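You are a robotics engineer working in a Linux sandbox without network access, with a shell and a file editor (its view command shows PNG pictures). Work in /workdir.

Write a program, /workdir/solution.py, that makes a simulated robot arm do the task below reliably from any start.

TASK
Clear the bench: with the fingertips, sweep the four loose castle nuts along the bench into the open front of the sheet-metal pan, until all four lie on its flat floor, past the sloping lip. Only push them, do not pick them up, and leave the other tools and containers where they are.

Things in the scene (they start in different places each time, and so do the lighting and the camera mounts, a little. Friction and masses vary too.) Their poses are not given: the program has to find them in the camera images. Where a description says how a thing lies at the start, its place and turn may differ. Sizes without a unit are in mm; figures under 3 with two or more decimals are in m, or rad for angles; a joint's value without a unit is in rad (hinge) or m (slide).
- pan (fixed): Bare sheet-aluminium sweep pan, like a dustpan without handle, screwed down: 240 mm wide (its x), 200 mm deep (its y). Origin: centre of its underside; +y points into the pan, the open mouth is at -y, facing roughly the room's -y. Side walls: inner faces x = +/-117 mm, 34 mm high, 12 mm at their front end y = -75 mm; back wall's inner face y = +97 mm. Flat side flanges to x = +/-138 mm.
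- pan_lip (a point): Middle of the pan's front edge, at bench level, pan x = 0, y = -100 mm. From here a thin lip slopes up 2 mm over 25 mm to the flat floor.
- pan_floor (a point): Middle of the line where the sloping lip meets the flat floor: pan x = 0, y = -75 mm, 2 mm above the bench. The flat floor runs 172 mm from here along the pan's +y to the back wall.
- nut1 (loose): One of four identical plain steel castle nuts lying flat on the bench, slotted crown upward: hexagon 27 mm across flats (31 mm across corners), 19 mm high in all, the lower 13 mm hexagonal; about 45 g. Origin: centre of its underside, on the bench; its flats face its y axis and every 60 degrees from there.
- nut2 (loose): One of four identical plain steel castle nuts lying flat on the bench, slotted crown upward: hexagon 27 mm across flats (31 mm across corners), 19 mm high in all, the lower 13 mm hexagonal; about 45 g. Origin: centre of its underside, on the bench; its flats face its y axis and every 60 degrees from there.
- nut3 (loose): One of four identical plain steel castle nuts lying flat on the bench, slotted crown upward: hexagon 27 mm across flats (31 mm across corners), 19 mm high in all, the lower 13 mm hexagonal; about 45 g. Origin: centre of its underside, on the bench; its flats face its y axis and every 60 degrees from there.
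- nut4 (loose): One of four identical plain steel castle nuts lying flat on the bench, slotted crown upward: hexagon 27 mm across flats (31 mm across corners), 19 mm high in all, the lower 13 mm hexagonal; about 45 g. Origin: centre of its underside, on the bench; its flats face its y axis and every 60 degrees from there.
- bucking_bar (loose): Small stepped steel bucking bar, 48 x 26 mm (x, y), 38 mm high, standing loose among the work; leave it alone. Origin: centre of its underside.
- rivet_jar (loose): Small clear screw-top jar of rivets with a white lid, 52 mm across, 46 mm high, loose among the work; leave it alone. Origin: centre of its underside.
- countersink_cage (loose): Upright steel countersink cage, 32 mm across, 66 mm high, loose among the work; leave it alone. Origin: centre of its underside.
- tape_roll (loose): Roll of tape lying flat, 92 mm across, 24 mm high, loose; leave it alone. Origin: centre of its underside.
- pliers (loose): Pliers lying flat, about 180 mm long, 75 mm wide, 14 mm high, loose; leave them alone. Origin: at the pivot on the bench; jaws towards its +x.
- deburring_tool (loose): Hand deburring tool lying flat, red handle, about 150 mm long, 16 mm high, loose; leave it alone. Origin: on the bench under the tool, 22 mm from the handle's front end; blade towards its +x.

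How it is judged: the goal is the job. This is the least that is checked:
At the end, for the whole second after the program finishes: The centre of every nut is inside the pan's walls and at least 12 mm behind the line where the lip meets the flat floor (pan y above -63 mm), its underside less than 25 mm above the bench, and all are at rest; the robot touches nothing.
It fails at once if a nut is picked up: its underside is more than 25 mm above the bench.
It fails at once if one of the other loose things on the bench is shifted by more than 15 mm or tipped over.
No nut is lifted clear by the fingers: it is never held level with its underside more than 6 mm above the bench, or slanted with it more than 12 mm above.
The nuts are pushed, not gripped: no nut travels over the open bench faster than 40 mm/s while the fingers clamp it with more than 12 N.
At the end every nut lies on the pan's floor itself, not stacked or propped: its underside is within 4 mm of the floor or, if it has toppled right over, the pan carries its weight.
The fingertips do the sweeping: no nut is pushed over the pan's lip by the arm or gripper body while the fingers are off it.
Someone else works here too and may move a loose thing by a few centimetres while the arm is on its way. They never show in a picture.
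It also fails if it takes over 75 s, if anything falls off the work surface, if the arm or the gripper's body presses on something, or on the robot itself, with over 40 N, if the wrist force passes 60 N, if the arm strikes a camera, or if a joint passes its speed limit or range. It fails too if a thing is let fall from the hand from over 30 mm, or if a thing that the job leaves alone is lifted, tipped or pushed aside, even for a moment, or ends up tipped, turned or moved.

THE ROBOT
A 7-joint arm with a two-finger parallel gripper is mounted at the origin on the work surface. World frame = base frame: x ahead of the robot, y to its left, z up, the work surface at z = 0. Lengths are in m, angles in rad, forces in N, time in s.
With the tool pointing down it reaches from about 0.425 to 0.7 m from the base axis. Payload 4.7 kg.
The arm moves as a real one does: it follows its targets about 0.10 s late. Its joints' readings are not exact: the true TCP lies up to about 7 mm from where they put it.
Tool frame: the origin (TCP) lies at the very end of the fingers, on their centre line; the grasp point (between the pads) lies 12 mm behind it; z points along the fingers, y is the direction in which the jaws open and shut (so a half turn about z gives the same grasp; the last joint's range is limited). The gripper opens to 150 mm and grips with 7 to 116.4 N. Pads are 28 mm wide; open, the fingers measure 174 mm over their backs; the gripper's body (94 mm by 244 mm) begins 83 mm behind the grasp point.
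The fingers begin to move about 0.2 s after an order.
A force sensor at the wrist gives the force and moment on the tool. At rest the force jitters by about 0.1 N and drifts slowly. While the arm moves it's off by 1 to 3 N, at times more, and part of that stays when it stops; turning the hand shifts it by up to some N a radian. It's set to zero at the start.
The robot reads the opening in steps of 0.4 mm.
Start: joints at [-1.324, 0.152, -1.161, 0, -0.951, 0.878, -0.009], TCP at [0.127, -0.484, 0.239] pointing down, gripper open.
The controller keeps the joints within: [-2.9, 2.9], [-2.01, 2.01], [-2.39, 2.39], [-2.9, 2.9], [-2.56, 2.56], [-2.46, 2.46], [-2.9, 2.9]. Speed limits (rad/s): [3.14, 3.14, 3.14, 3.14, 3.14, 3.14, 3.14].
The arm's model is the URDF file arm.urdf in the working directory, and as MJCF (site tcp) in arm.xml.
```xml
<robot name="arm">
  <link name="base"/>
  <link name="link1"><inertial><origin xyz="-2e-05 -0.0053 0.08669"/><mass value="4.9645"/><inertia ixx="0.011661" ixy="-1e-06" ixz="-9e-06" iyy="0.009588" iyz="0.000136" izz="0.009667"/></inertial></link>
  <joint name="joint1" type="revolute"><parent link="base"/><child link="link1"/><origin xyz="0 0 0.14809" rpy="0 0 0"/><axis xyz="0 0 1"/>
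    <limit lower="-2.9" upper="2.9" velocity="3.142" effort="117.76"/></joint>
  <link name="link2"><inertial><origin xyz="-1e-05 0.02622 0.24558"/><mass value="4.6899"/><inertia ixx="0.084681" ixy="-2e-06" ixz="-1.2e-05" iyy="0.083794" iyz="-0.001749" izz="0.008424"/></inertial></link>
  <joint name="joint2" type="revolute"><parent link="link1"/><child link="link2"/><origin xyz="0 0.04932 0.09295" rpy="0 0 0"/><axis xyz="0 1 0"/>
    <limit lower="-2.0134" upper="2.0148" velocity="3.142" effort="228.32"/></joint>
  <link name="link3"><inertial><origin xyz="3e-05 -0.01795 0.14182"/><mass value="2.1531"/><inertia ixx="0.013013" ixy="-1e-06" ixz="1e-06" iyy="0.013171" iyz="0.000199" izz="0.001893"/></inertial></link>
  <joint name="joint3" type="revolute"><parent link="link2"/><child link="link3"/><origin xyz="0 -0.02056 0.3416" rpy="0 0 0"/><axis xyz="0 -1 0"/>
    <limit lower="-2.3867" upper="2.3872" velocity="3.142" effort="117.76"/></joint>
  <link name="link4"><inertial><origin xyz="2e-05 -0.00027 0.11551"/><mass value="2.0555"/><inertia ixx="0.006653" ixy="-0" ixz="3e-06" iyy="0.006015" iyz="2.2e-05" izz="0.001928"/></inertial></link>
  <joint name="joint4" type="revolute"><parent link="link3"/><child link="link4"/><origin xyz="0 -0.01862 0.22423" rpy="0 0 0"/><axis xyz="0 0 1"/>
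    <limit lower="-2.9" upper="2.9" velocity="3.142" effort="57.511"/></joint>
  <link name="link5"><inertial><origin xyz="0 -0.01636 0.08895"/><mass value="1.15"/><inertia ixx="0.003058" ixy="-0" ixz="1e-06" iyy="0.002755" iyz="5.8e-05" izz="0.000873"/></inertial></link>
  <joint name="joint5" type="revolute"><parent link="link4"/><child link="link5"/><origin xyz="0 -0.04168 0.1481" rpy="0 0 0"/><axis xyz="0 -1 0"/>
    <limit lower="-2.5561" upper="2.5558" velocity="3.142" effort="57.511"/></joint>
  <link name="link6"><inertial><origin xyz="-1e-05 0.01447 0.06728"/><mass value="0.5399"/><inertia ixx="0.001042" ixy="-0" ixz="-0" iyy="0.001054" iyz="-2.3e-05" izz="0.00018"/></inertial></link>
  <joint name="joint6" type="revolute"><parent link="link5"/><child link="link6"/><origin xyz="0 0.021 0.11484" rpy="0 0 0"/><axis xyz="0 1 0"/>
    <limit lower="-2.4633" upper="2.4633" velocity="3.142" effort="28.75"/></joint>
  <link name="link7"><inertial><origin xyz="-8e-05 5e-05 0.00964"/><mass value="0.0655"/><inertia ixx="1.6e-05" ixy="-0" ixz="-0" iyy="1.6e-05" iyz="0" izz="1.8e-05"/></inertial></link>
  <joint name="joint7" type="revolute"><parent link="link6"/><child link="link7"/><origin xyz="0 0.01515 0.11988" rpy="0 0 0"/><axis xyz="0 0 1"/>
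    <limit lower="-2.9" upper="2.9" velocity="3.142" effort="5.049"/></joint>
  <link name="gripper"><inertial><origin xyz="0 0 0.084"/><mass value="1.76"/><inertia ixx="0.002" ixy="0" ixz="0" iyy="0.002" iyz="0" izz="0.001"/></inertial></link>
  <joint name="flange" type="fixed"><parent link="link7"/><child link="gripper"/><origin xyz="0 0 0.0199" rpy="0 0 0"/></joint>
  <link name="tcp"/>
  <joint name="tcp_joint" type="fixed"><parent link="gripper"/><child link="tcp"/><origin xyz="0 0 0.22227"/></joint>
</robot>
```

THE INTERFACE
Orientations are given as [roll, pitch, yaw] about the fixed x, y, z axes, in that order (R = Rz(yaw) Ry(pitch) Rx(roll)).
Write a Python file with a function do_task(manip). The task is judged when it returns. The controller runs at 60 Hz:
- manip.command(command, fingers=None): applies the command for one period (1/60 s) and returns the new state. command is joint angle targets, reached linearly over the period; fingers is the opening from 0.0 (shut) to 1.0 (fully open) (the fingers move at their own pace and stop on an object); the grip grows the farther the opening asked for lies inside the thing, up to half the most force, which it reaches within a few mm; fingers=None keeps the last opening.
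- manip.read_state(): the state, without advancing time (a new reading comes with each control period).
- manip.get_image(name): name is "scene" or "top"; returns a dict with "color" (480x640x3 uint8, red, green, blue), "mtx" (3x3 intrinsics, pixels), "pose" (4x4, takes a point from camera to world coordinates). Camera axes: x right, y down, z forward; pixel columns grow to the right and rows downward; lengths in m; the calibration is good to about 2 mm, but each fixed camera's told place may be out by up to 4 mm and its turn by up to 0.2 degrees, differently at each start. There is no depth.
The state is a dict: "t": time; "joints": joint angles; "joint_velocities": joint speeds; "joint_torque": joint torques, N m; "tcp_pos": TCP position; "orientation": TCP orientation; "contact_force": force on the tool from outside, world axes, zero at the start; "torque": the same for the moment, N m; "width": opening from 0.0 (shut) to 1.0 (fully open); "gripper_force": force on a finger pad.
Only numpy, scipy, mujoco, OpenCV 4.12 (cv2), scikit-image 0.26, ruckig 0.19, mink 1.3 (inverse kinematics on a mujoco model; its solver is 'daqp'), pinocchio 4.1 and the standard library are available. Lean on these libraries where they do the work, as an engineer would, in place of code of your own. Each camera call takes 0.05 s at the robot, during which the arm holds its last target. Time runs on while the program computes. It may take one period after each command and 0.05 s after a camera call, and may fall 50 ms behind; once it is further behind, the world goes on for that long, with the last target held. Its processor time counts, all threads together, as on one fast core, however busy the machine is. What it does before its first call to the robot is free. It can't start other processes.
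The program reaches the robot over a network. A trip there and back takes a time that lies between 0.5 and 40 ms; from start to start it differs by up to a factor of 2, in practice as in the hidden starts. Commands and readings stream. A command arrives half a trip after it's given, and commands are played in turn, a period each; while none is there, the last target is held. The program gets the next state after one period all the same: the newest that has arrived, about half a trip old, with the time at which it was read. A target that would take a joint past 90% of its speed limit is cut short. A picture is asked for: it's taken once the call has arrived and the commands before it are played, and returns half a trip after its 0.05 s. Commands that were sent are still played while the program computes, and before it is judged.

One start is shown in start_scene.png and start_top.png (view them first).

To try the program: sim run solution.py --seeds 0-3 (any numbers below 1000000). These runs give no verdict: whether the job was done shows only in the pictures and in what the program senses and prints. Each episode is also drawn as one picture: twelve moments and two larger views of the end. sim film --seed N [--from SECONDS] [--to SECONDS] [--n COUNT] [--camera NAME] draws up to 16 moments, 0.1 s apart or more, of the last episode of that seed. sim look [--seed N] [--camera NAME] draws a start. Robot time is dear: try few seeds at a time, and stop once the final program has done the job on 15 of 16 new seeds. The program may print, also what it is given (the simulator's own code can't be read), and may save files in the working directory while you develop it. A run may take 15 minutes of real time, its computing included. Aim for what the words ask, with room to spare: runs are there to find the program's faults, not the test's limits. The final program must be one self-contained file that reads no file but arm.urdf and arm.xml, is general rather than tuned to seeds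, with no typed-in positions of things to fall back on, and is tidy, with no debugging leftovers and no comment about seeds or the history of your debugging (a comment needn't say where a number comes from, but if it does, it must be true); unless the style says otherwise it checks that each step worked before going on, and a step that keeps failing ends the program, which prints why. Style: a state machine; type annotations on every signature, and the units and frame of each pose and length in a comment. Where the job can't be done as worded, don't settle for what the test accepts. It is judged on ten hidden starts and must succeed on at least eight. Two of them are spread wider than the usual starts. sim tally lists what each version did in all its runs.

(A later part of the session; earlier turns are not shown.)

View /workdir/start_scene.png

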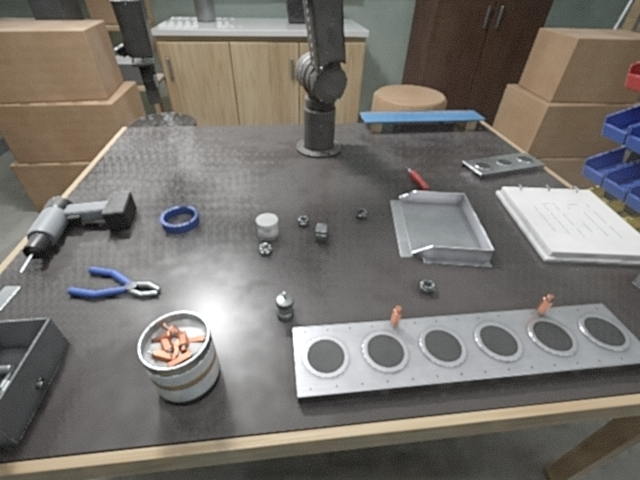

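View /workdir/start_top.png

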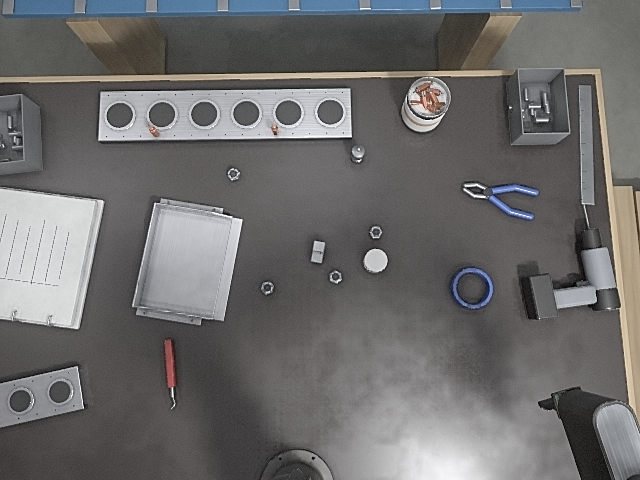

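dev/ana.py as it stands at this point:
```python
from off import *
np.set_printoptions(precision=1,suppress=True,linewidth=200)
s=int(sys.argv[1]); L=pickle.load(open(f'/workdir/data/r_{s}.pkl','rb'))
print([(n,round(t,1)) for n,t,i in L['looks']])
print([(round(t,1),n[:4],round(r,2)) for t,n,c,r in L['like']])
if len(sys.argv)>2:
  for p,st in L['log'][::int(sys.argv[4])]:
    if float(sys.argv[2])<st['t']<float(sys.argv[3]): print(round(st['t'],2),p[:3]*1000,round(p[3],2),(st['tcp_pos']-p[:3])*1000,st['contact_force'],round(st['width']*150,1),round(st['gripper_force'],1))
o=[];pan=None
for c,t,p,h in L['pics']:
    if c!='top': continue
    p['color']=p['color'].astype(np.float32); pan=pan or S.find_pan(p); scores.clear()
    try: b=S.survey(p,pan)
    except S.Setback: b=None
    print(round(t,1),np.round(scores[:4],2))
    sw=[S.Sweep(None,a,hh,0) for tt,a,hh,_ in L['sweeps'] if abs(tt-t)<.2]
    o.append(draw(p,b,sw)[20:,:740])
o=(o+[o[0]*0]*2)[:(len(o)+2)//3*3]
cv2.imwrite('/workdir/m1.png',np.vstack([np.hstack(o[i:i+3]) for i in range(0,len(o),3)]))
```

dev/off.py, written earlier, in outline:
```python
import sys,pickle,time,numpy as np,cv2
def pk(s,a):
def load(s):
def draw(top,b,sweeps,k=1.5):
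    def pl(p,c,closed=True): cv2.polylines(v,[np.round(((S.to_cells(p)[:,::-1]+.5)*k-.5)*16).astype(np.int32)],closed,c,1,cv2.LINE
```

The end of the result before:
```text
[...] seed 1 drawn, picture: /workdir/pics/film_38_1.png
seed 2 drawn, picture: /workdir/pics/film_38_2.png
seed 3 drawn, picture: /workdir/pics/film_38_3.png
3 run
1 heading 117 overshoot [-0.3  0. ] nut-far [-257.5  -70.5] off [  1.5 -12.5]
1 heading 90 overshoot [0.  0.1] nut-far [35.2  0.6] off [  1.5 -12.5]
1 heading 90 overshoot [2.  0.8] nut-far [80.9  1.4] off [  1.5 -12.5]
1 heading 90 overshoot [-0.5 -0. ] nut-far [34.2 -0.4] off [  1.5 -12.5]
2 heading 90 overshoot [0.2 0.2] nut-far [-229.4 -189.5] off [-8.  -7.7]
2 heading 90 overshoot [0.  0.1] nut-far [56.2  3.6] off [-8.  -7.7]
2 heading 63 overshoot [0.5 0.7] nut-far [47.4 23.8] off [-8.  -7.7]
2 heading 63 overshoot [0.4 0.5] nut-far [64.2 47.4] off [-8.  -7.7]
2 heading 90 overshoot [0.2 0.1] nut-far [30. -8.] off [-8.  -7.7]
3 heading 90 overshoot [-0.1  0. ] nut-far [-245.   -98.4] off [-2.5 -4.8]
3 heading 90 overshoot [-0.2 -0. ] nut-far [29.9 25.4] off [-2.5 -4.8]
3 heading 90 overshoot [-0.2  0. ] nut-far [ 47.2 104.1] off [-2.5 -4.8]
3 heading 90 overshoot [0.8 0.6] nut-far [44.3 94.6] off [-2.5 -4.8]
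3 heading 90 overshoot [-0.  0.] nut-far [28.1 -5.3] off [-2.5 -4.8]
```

```bash
cd /workdir; for s in 1 2 3; do python3 dev/ana.py $s | head -2; cp m1.png a$s.png; done; cat > dev/p8.py <<'E'
from off import *
o=[]
for s in sys.argv[1:]:
    L=pickle.load(open(f'/workdir/data/r_{s}.pkl','rb')); tops=[dict(p,color=p['color'].astype(np.float32)) for c,t,p,h in L['pics'] if c=='top']; pan=S.find_pan(tops[0])
    u=S.to_pixels(tops[0],np.r_[pan.origin,0][None])[0]; k=5
    o.append(cv2.warpAffine(tops[-1]['color'][:,:,::-1],np.array([[k,0,260-k*u[0]],[0,k,300-k*u[1]]]),(600,600),flags=cv2.INTER_CUBIC))
o=(o+[o[0]*0]*2)[:(len(o)+2)//3*3]
cv2.imwrite('/workdir/m2.png',np.vstack([np.hstack(o[i:i+3]) for i in range(0,len(o),3)]))
E
python3 dev/p8.py 1 2 3
```

View /workdir/a3.png

View /workdir/m2.png

```text
[('look', 0.0), ('calibrate', 0.0), ('plan', 8.8), ('approach', 8.8), ('lower', 10.4), ('push', 11.3), ('withdraw', 14.9), ('look', 16.9), ('plan', 16.9), ('approach', 16.9), ('lower', 19.3), ('push', 20.2), ('withdraw', 25.1), ('look', 27.0), ('plan', 27.0), ('approach', 27.0), ('lower', 29.4), ('push', 30.3), ('withdraw', 35.2), ('look', 37.2), ('plan', 37.2), ('approach', 37.2), ('lower', 39.5), ('push', 40.8), ('withdraw', 46.4), ('look', 48.4), ('plan', 48.4), ('withdraw', 48.4), ('look', 49.0), ('plan', 49.0), ('withdraw', 49.0), ('look', 49.5), ('plan', 49.5), ('withdraw', 49.5), ('look', 50.1), ('plan', 50.1)]
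[(10.4, 'nut', 0.99), (10.4, 'rive', 0.98), (10.4, 'buck', 1.0), (11.3, 'nut', 1.0), (11.3, 'rive', 1.0), (11.3, 'buck', 1.0), (19.3, 'nut', 0.81), (19.3, 'rive', 0.98), (19.3, 'coun', 1.0), (20.2, 'nut', 1.0), (20.2, 'rive', 0.96), (20.2, 'coun', 0.92), (29.4, 'nut', 0.87), (29.4, 'rive', 0.98), (30.3, 'nut', 0.87), (30.3, 'rive', 0.98), (39.5, 'nut', 0.78), (39.5, 'rive', 1.0), (40.8, 'nut', 1.0), (40.8, 'rive', 1.0)]
[('look', 0.0), ('calibrate', 0.0), ('plan', 9.3), ('approach', 9.3), ('lower', 11.8), ('push', 12.6), ('withdraw', 16.1), ('look', 18.1), ('plan', 18.1), ('approach', 18.1), ('lower', 20.5), ('push', 21.5), ('withdraw', 26.4), ('look', 28.4), ('plan', 28.4), ('approach', 28.4), ('lower', 30.7), ('push', 31.7), ('withdraw', 36.7), ('look', 38.7), ('plan', 38.7), ('approach', 38.7), ('lower', 41.2), ('push', 42.4), ('withdraw', 48.1), ('look', 50.2), ('plan', 50.2), ('approach', 50.2), ('lower', 52.5), ('push', 53.7), ('withdraw', 58.3), ('look', 60.3), ('plan', 60.3), ('withdraw', 60.3), ('look', 60.9), ('plan', 60.9), ('withdraw', 60.9), ('look', 61.4), ('plan', 61.4), ('withdraw', 61.4), ('look', 61.9), ('plan', 61.9)]
[(11.8, 'nut', 0.99), (12.6, 'nut', 1.0), (20.5, 'nut', 0.99), (20.5, 'nut', 1.0), (20.5, 'nut', 1.0), (20.5, 'buck', 0.99), (21.5, 'nut', 1.0), (21.5, 'nut', 0.84), (21.5, 'nut', 1.0), (21.5, 'buck', 0.99), (30.7, 'nut', 1.0), (30.7, 'rive', 1.0), (30.7, 'buck', 0.99), (31.7, 'nut', 1.0), (31.7, 'rive', 0.99), (31.7, 'buck', 1.0), (41.2, 'nut', 0.89), (41.2, 'buck', 0.97), (41.2, 'hand', 0.97), (42.4, 'nut', 1.0), (42.4, 'buck', 0.99), (42.4, 'hand', 0.93), (52.5, 'nut', 0.99), (52.5, 'rive', 0.97), (52.5, 'buck', 1.0), (53.7, 'nut', 1.0), (53.7, 'rive', 0.88), (53.7, 'buck', 1.0)]
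[('look', 0.0), ('calibrate', 0.0), ('plan', 9.3), ('approach', 9.3), ('lower', 11.3), ('push', 12.2), ('withdraw', 16.2), ('look', 18.1), ('plan', 18.1), ('approach', 18.1), ('lower', 20.4), ('push', 21.3), ('withdraw', 25.7), ('look', 27.6), ('plan', 27.6), ('approach', 27.6), ('lower', 30.2), ('push', 31.1), ('withdraw', 35.5), ('look', 37.6), ('plan', 37.6), ('approach', 37.6), ('lower', 40.0), ('push', 40.9), ('withdraw', 46.4), ('look', 48.4), ('plan', 48.4), ('approach', 48.4), ('lower', 50.9), ('push', 51.8), ('withdraw', 58.4), ('look', 60.4), ('plan', 60.4), ('withdraw', 60.4), ('look', 60.9), ('plan', 60.9), ('withdraw', 60.9), ('look', 61.5), ('plan', 61.5)]
[(11.3, 'nut', 1.0), (11.3, 'buck', 0.99), (12.2, 'nut', 0.99), (12.2, 'buck', 0.99), (20.4, 'nut', 0.86), (20.4, 'nut', 0.99), (20.4, 'rive', 1.0), (20.4, 'buck', 1.0), (21.3, 'nut', 1.0), (21.3, 'nut', 1.0), (21.3, 'rive', 0.99), (21.3, 'buck', 1.0), (30.2, 'nut', 0.98), (30.2, 'nut', 0.99), (30.2, 'rive', 1.0), (30.2, 'buck', 1.0), (31.1, 'nut', 1.0), (31.1, 'nut', 1.0), (31.1, 'rive', 0.99), (31.1, 'buck', 1.0), (40.0, 'nut', 1.0), (40.0, 'rive', 1.0), (40.0, 'buck', 1.0), (40.9, 'nut', 1.0), (40.9, 'rive', 1.0), (40.9, 'buck', 1.0), (50.9, 'nut', 0.99), (50.9, 'rive', 1.0), (50.9, 'buck', 1.0), (50.9, 'hand', 0.99), (51.8, 'nut', 0.98), (51.8, 'rive', 1.0), (51.8, 'buck', 1.0), (51.8, 'hand', 1.0)]
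[ WARN:0@1.917] global loadsave.cpp:1063 imwrite_ Unsupported depth image for selected encoder is fallbacked to CV_8U.
```

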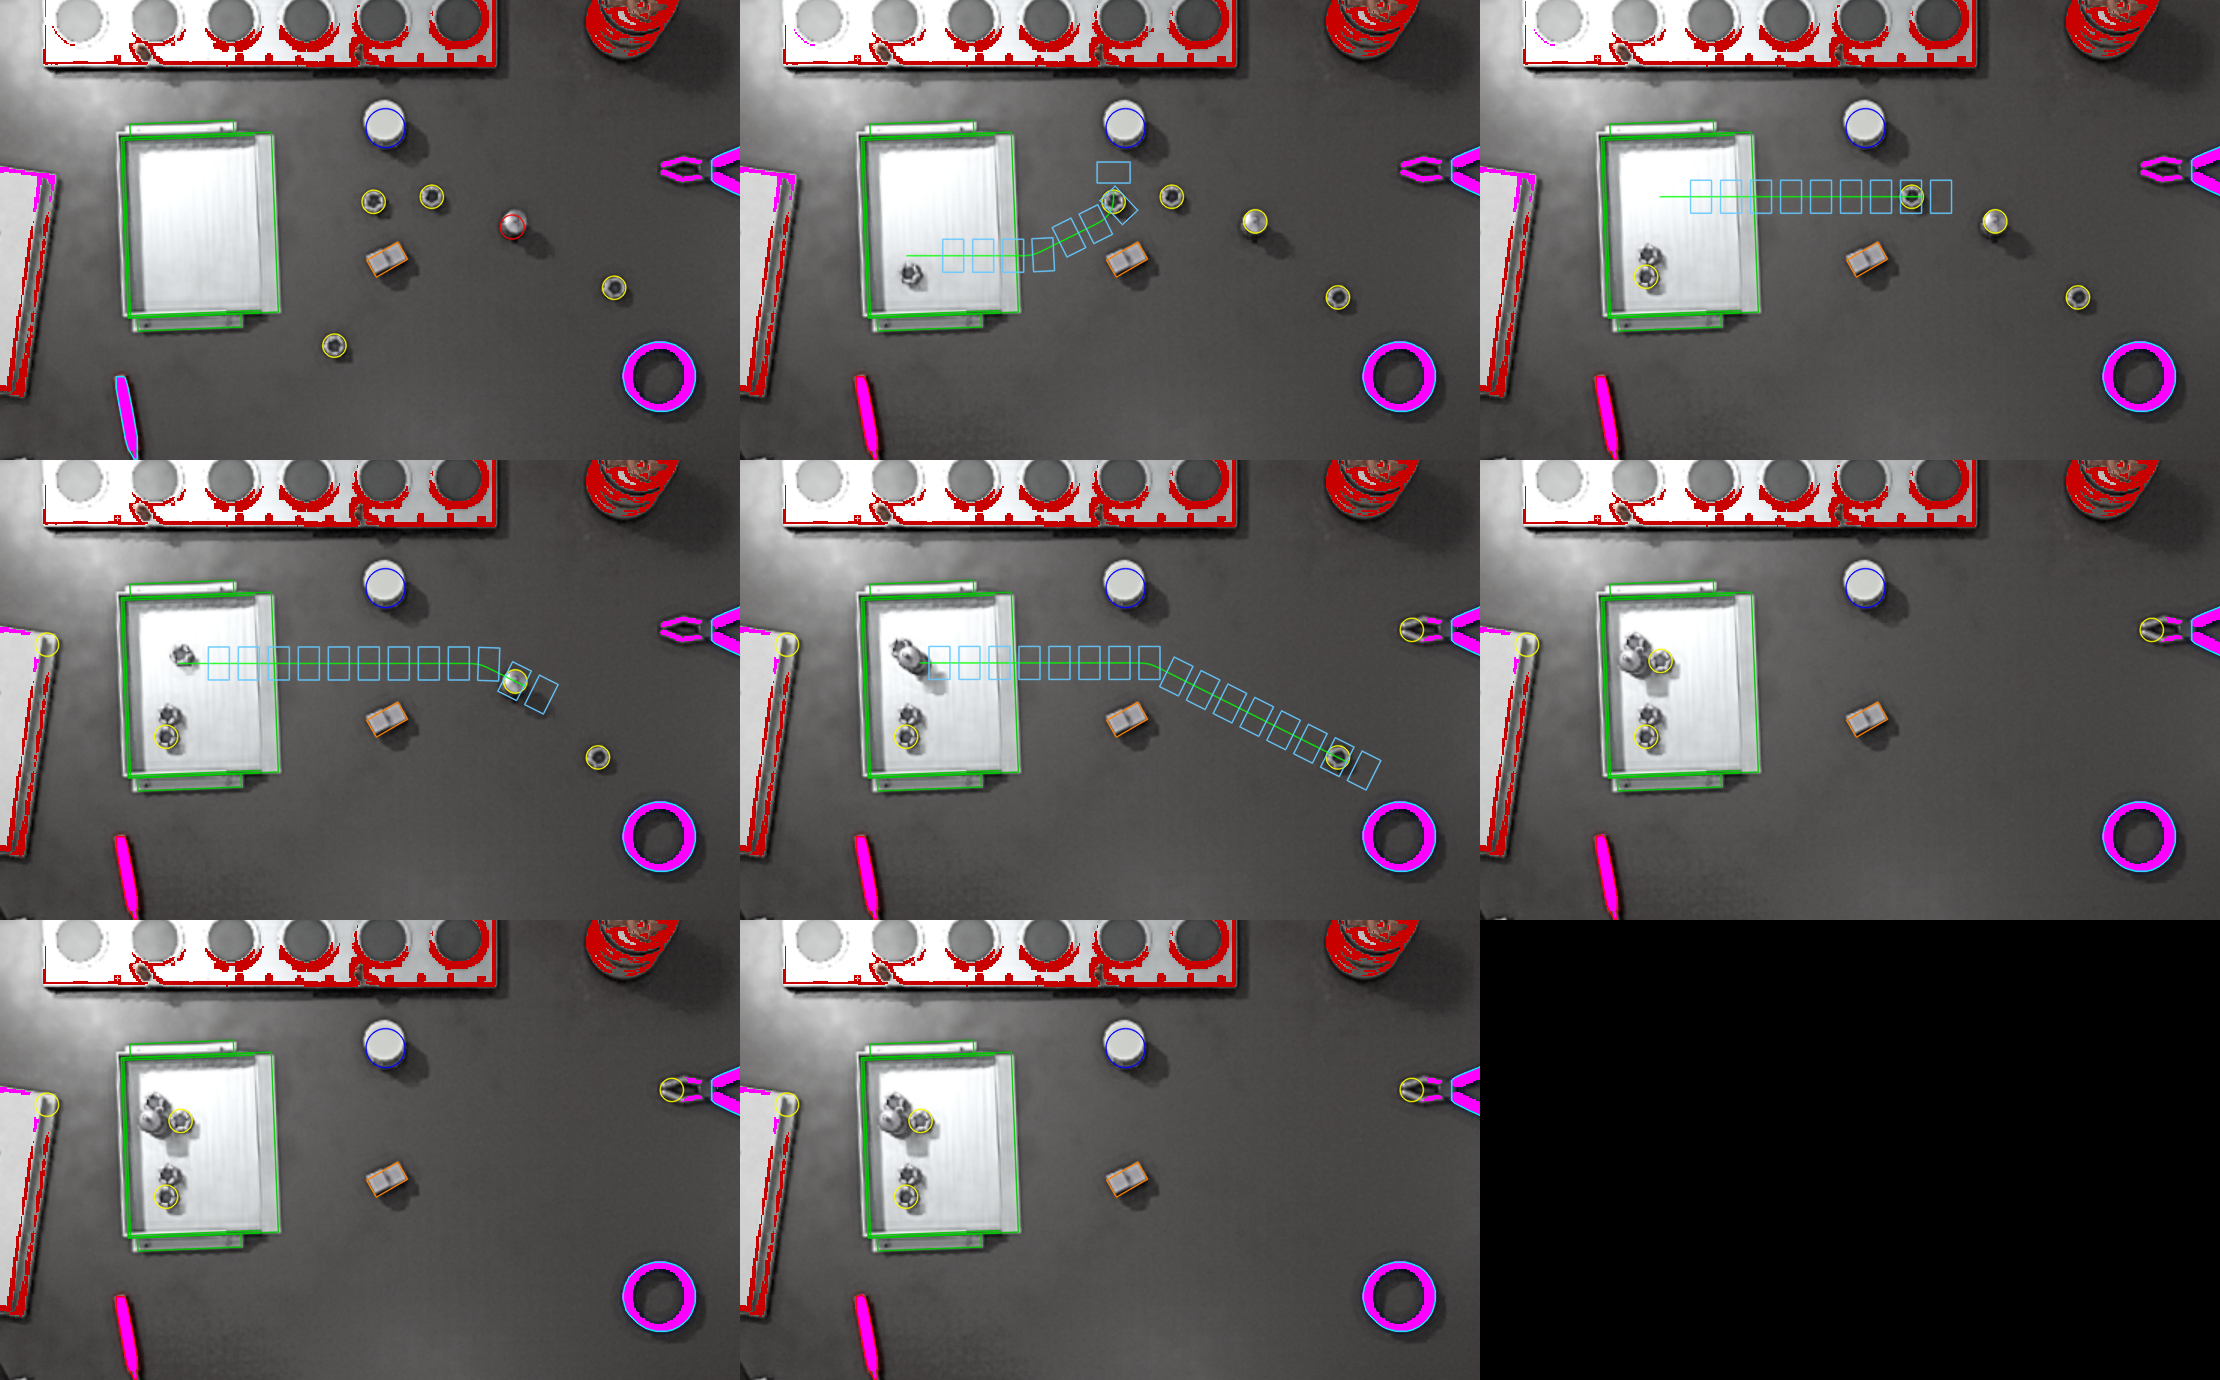

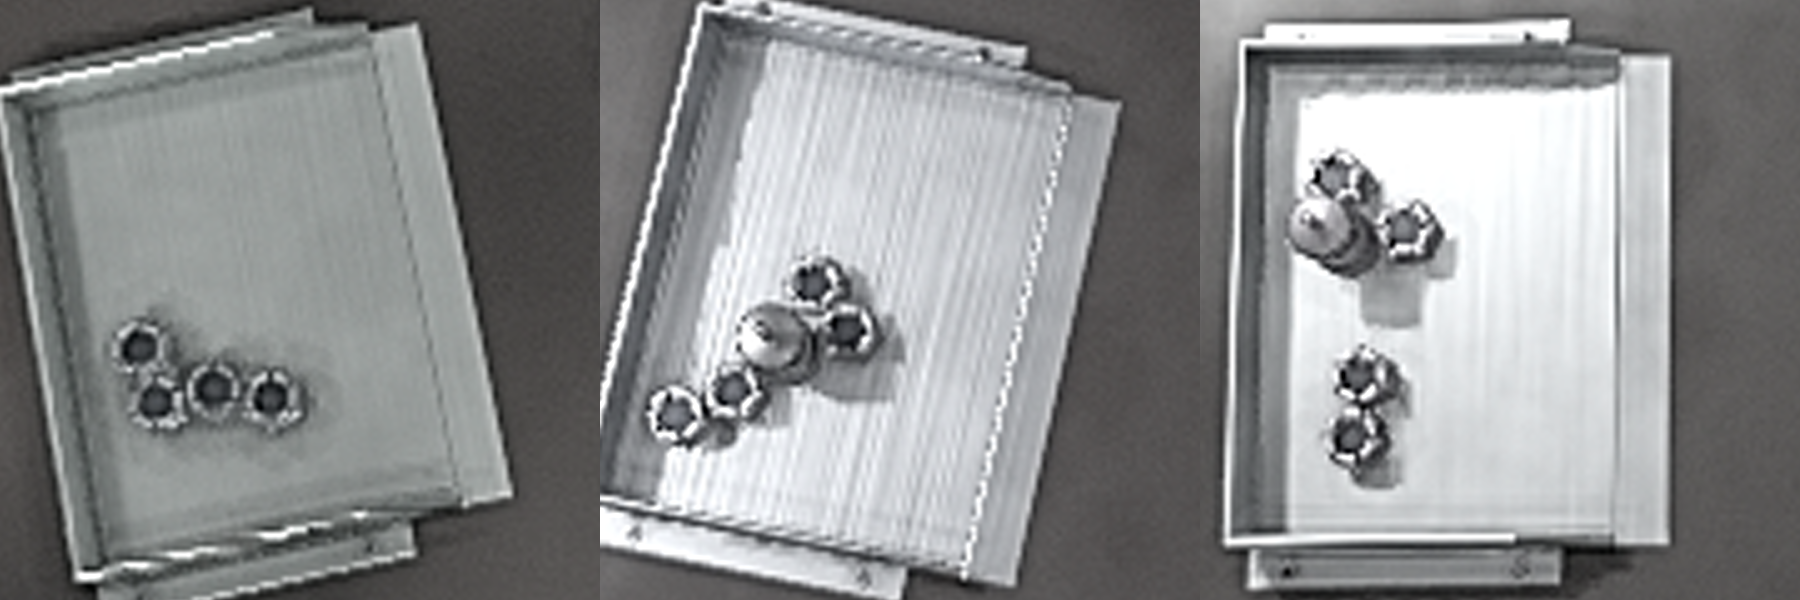

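```bash
cd /workdir; cat > dev/p9.py <<'E'
from off import *
import glob
np.set_printoptions(precision=2,suppress=True,linewidth=200)
ims=[(f'g{s}',load(s)) for s in range(30)]
for s in (1,2,3):
    L=pickle.load(open(f'/workdir/data/r_{s}.pkl','rb')); ims+=[(f'r{s}',dict(p,color=p['color'].astype(np.float32))) for c,t,p,h in L['pics'] if c=='top'][1:6]
cells = S.CORNER + S.CELL * np.moveaxis(np.indices(S.SHAPE), 0, -1)
def feats(top):
    f=S.edge_field(top,.016); g=cv2.cvtColor(S.rectify(top,.016),cv2.COLOR_RGB2GRAY)
    rim=S.match(f,*S.around(S.circle(.0138),.002)); bore=-S.match(f,*S.around(S.circle(.0078),.002)); out=-S.match(f,*S.around(S.circle(.0178),.002))
    r=np.linalg.norm(np.mgrid[-7:8,-7:8],axis=0)*2
    T=np.interp(r,[0,6.5,9,11.5,14],[0,0,1,1,.4]).astype(np.float32); mask=(r<=13).astype(np.float32)
    n=np.nan_to_num(cv2.matchTemplate(np.pad(g,7,mode='edge'),T,cv2.TM_CCOEFF_NORMED,mask=mask)).clip(-1,1)
    return rim,bore,out,n
for name,top in ims:
    rim,bore,out,n=feats(top); sc=(bore+n)/2; al=(np.linalg.norm(cells,axis=2)<.82).astype(np.uint8); row=[]
    for k in range(6):
        b,c=S.peak(sc,al); S.paint(al,S.circle(.022)+c,0); row.append(np.r_[b,[S.sample(x,c[None])[0] for x in (bore,n,rim,out)],c])
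    print(name,row[3],row[4],row[5][0].round(2))
E
python3 dev/p9.py
```

```text
g0 [ 0.81  0.82  0.78  0.79 -0.13  0.44 -0.04] [ 0.62  0.61  0.6  -0.17  0.07  0.37  0.31] 0.58
g1 [ 0.8   0.8   0.77  0.74 -0.14  0.67  0.1 ] [ 0.6   0.57  0.59 -0.07 -0.01  0.8   0.05] 0.59
g2 [ 0.84  0.82  0.8   0.75 -0.08  0.71 -0.02] [0.6  0.59 0.55 0.15 0.18 0.5  0.3 ] 0.57
g3 [0.78 0.77 0.74 0.77 0.03 0.61 0.02] [ 0.63  0.64  0.6  -0.21 -0.05  0.81  0.04] 0.58
g4 [0.81 0.79 0.76 0.68 0.01 0.66 0.18] [ 0.69  0.67  0.67 -0.   -0.1   0.8   0.04] 0.57
g5 [ 0.82  0.79  0.77  0.72 -0.04  0.67  0.01] [ 0.57  0.56  0.55  0.3  -0.08  0.37  0.5 ] 0.57
g6 [ 0.83  0.81  0.8   0.73 -0.16  0.71 -0.06] [ 0.62  0.57  0.58  0.05 -0.07  0.8   0.04] 0.6
g7 [0.81 0.78 0.73 0.82 0.17 0.65 0.06] [ 0.74  0.77  0.69 -0.22 -0.07  0.81  0.04] 0.56
g8 [ 0.84  0.84  0.8   0.82 -0.05  0.63 -0.05] [ 0.62  0.6   0.62 -0.1  -0.04  0.81  0.04] 0.58
g9 [ 0.84  0.83  0.82  0.78 -0.12  0.71  0.08] [ 0.6   0.58  0.59 -0.23  0.09  0.39  0.3 ] 0.55
g10 [ 0.81  0.79  0.76  0.76  0.01  0.63 -0.19] [ 0.57  0.56  0.56  0.27 -0.22  0.59 -0.43] 0.55
g11 [ 0.81  0.8   0.75  0.76 -0.    0.7  -0.13] [ 0.62  0.57  0.59 -0.03 -0.09  0.8   0.04] 0.56
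g12 [ 0.84  0.83  0.78  0.83 -0.06  0.51 -0.1 ] [ 0.72  0.75  0.67  0.28 -0.09  0.63 -0.46] 0.62
g13 [ 0.79  0.79  0.75  0.79 -0.02  0.62  0.1 ] [0.63 0.6  0.6  0.05 0.29 0.46 0.35] 0.57
g14 [ 0.81  0.78  0.74  0.8   0.07  0.69 -0.12] [ 0.68  0.68  0.68 -0.05 -0.13  0.8   0.05] 0.61
g15 [0.75 0.77 0.69 0.79 0.05 0.45 0.05] [ 0.68  0.66  0.67 -0.03 -0.15  0.8   0.04] 0.64
g16 [ 0.8   0.81  0.76  0.78 -0.05  0.62 -0.06] [ 0.67  0.71  0.62  0.21 -0.22  0.67 -0.4 ] 0.66
g17 [ 0.75  0.73  0.72  0.67 -0.05  0.71  0.06] [ 0.6   0.58  0.57  0.3  -0.24  0.36  0.5 ] 0.57
g18 [ 0.8   0.79  0.75  0.72 -0.05  0.56 -0.1 ] [ 0.59  0.6   0.55  0.23 -0.31  0.66 -0.44] 0.59
g19 [0.77 0.77 0.73 0.76 0.04 0.45 0.06] [ 0.6   0.58  0.6   0.23 -0.04  0.62 -0.39] 0.58
g20 [ 0.82  0.81  0.78  0.78 -0.16  0.66 -0.3 ] [ 0.6   0.56  0.62 -0.12 -0.08  0.81  0.04] 0.57
g21 [ 0.78  0.77  0.77 -0.13 -0.13  0.81  0.05] [0.72 0.68 0.62 0.7  0.17 0.69 0.03] 0.56
g22 [ 0.82  0.8   0.75  0.8  -0.06  0.63 -0.03] [ 0.69  0.68  0.67 -0.07 -0.07  0.81  0.04] 0.57
g23 [ 0.71  0.67  0.6   0.72  0.32  0.69 -0.18] [ 0.66  0.64  0.62  0.18 -0.21  0.59 -0.42] 0.66
g24 [ 0.84  0.82  0.8   0.72 -0.24  0.64 -0.3 ] [ 0.62  0.58  0.62 -0.06  0.02  0.8   0.05] 0.57
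g25 [ 0.8   0.78  0.74  0.79  0.07  0.53 -0.3 ] [ 0.65  0.67  0.63  0.25 -0.18  0.6  -0.4 ] 0.6
g26 [ 0.77  0.78  0.73  0.78  0.03  0.36 -0.23] [ 0.6   0.64  0.53 -0.01  0.1   0.62  0.22] 0.58
g27 [ 0.81  0.8   0.76  0.82  0.03  0.72 -0.05] [ 0.66  0.7   0.62 -0.21 -0.15  0.81  0.04] 0.6
g28 [ 0.79  0.8   0.76  0.81  0.06  0.68 -0.24] [ 0.65  0.64  0.62  0.15 -0.12  0.66 -0.44] 0.61
g29 [ 0.78  0.78  0.73  0.76  0.01  0.65 -0.08] [ 0.68  0.67  0.66 -0.04 -0.04  0.81  0.04] 0.61
r1 [ 0.74  0.74  0.7   0.73  0.07  0.68 -0.08] [ 0.62  0.62  0.62 -0.07  0.03  0.8   0.05] 0.59
r1 [ 0.74  0.75  0.7   0.73  0.05  0.68 -0.08] [ 0.62  0.62  0.62 -0.08  0.03  0.8   0.05] 0.58
r1 [0.74 0.75 0.72 0.25 0.45 0.55 0.22] [ 0.62  0.62  0.62 -0.07  0.02  0.8   0.05] 0.59
r1 [0.75 0.75 0.71 0.22 0.37 0.55 0.24] [ 0.62  0.62  0.62 -0.07  0.02  0.8   0.05] 0.59
r1 [0.76 0.75 0.73 0.22 0.37 0.55 0.24] [ 0.62  0.61  0.62 -0.08  0.02  0.8   0.05] 0.59
r2 [ 0.7   0.72  0.61 -0.2   0.29  0.53  0.24] [0.58 0.56 0.53 0.13 0.18 0.5  0.3 ] 0.57
r2 [ 0.58  0.54  0.59 -0.05 -0.2   0.64 -0.41] [ 0.57  0.56  0.57  0.01 -0.13  0.42  0.47] 0.57
r2 [0.61 0.6  0.49 0.34 0.36 0.53 0.27] [ 0.58  0.55  0.6  -0.05 -0.2   0.64 -0.41] 0.57
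r2 [0.61 0.61 0.49 0.34 0.36 0.53 0.27] [ 0.59  0.55  0.6  -0.05 -0.21  0.64 -0.41] 0.56
r2 [ 0.58  0.57  0.58  0.01 -0.13  0.42  0.47] [ 0.57  0.54  0.58 -0.03 -0.22  0.64 -0.41] 0.57
r3 [0.79 0.78 0.74 0.77 0.03 0.61 0.02] [ 0.63  0.64  0.6  -0.21 -0.05  0.81  0.04] 0.57
r3 [0.74 0.77 0.7  0.14 0.34 0.51 0.3 ] [ 0.63  0.64  0.6  -0.2  -0.04  0.81  0.04] 0.58
r3 [ 0.68  0.72  0.62 -0.16  0.18  0.61  0.26] [ 0.66  0.71  0.62 -0.18  0.27  0.62  0.28] 0.63
r3 [0.74 0.77 0.7  0.14 0.34 0.51 0.3 ] [ 0.63  0.64  0.6  -0.19 -0.04  0.81  0.04] 0.58
r3 [ 0.64  0.62  0.58 -0.14 -0.16  0.64  0.31] [ 0.63  0.64  0.59 -0.21 -0.05  0.81  0.04] 0.57
```

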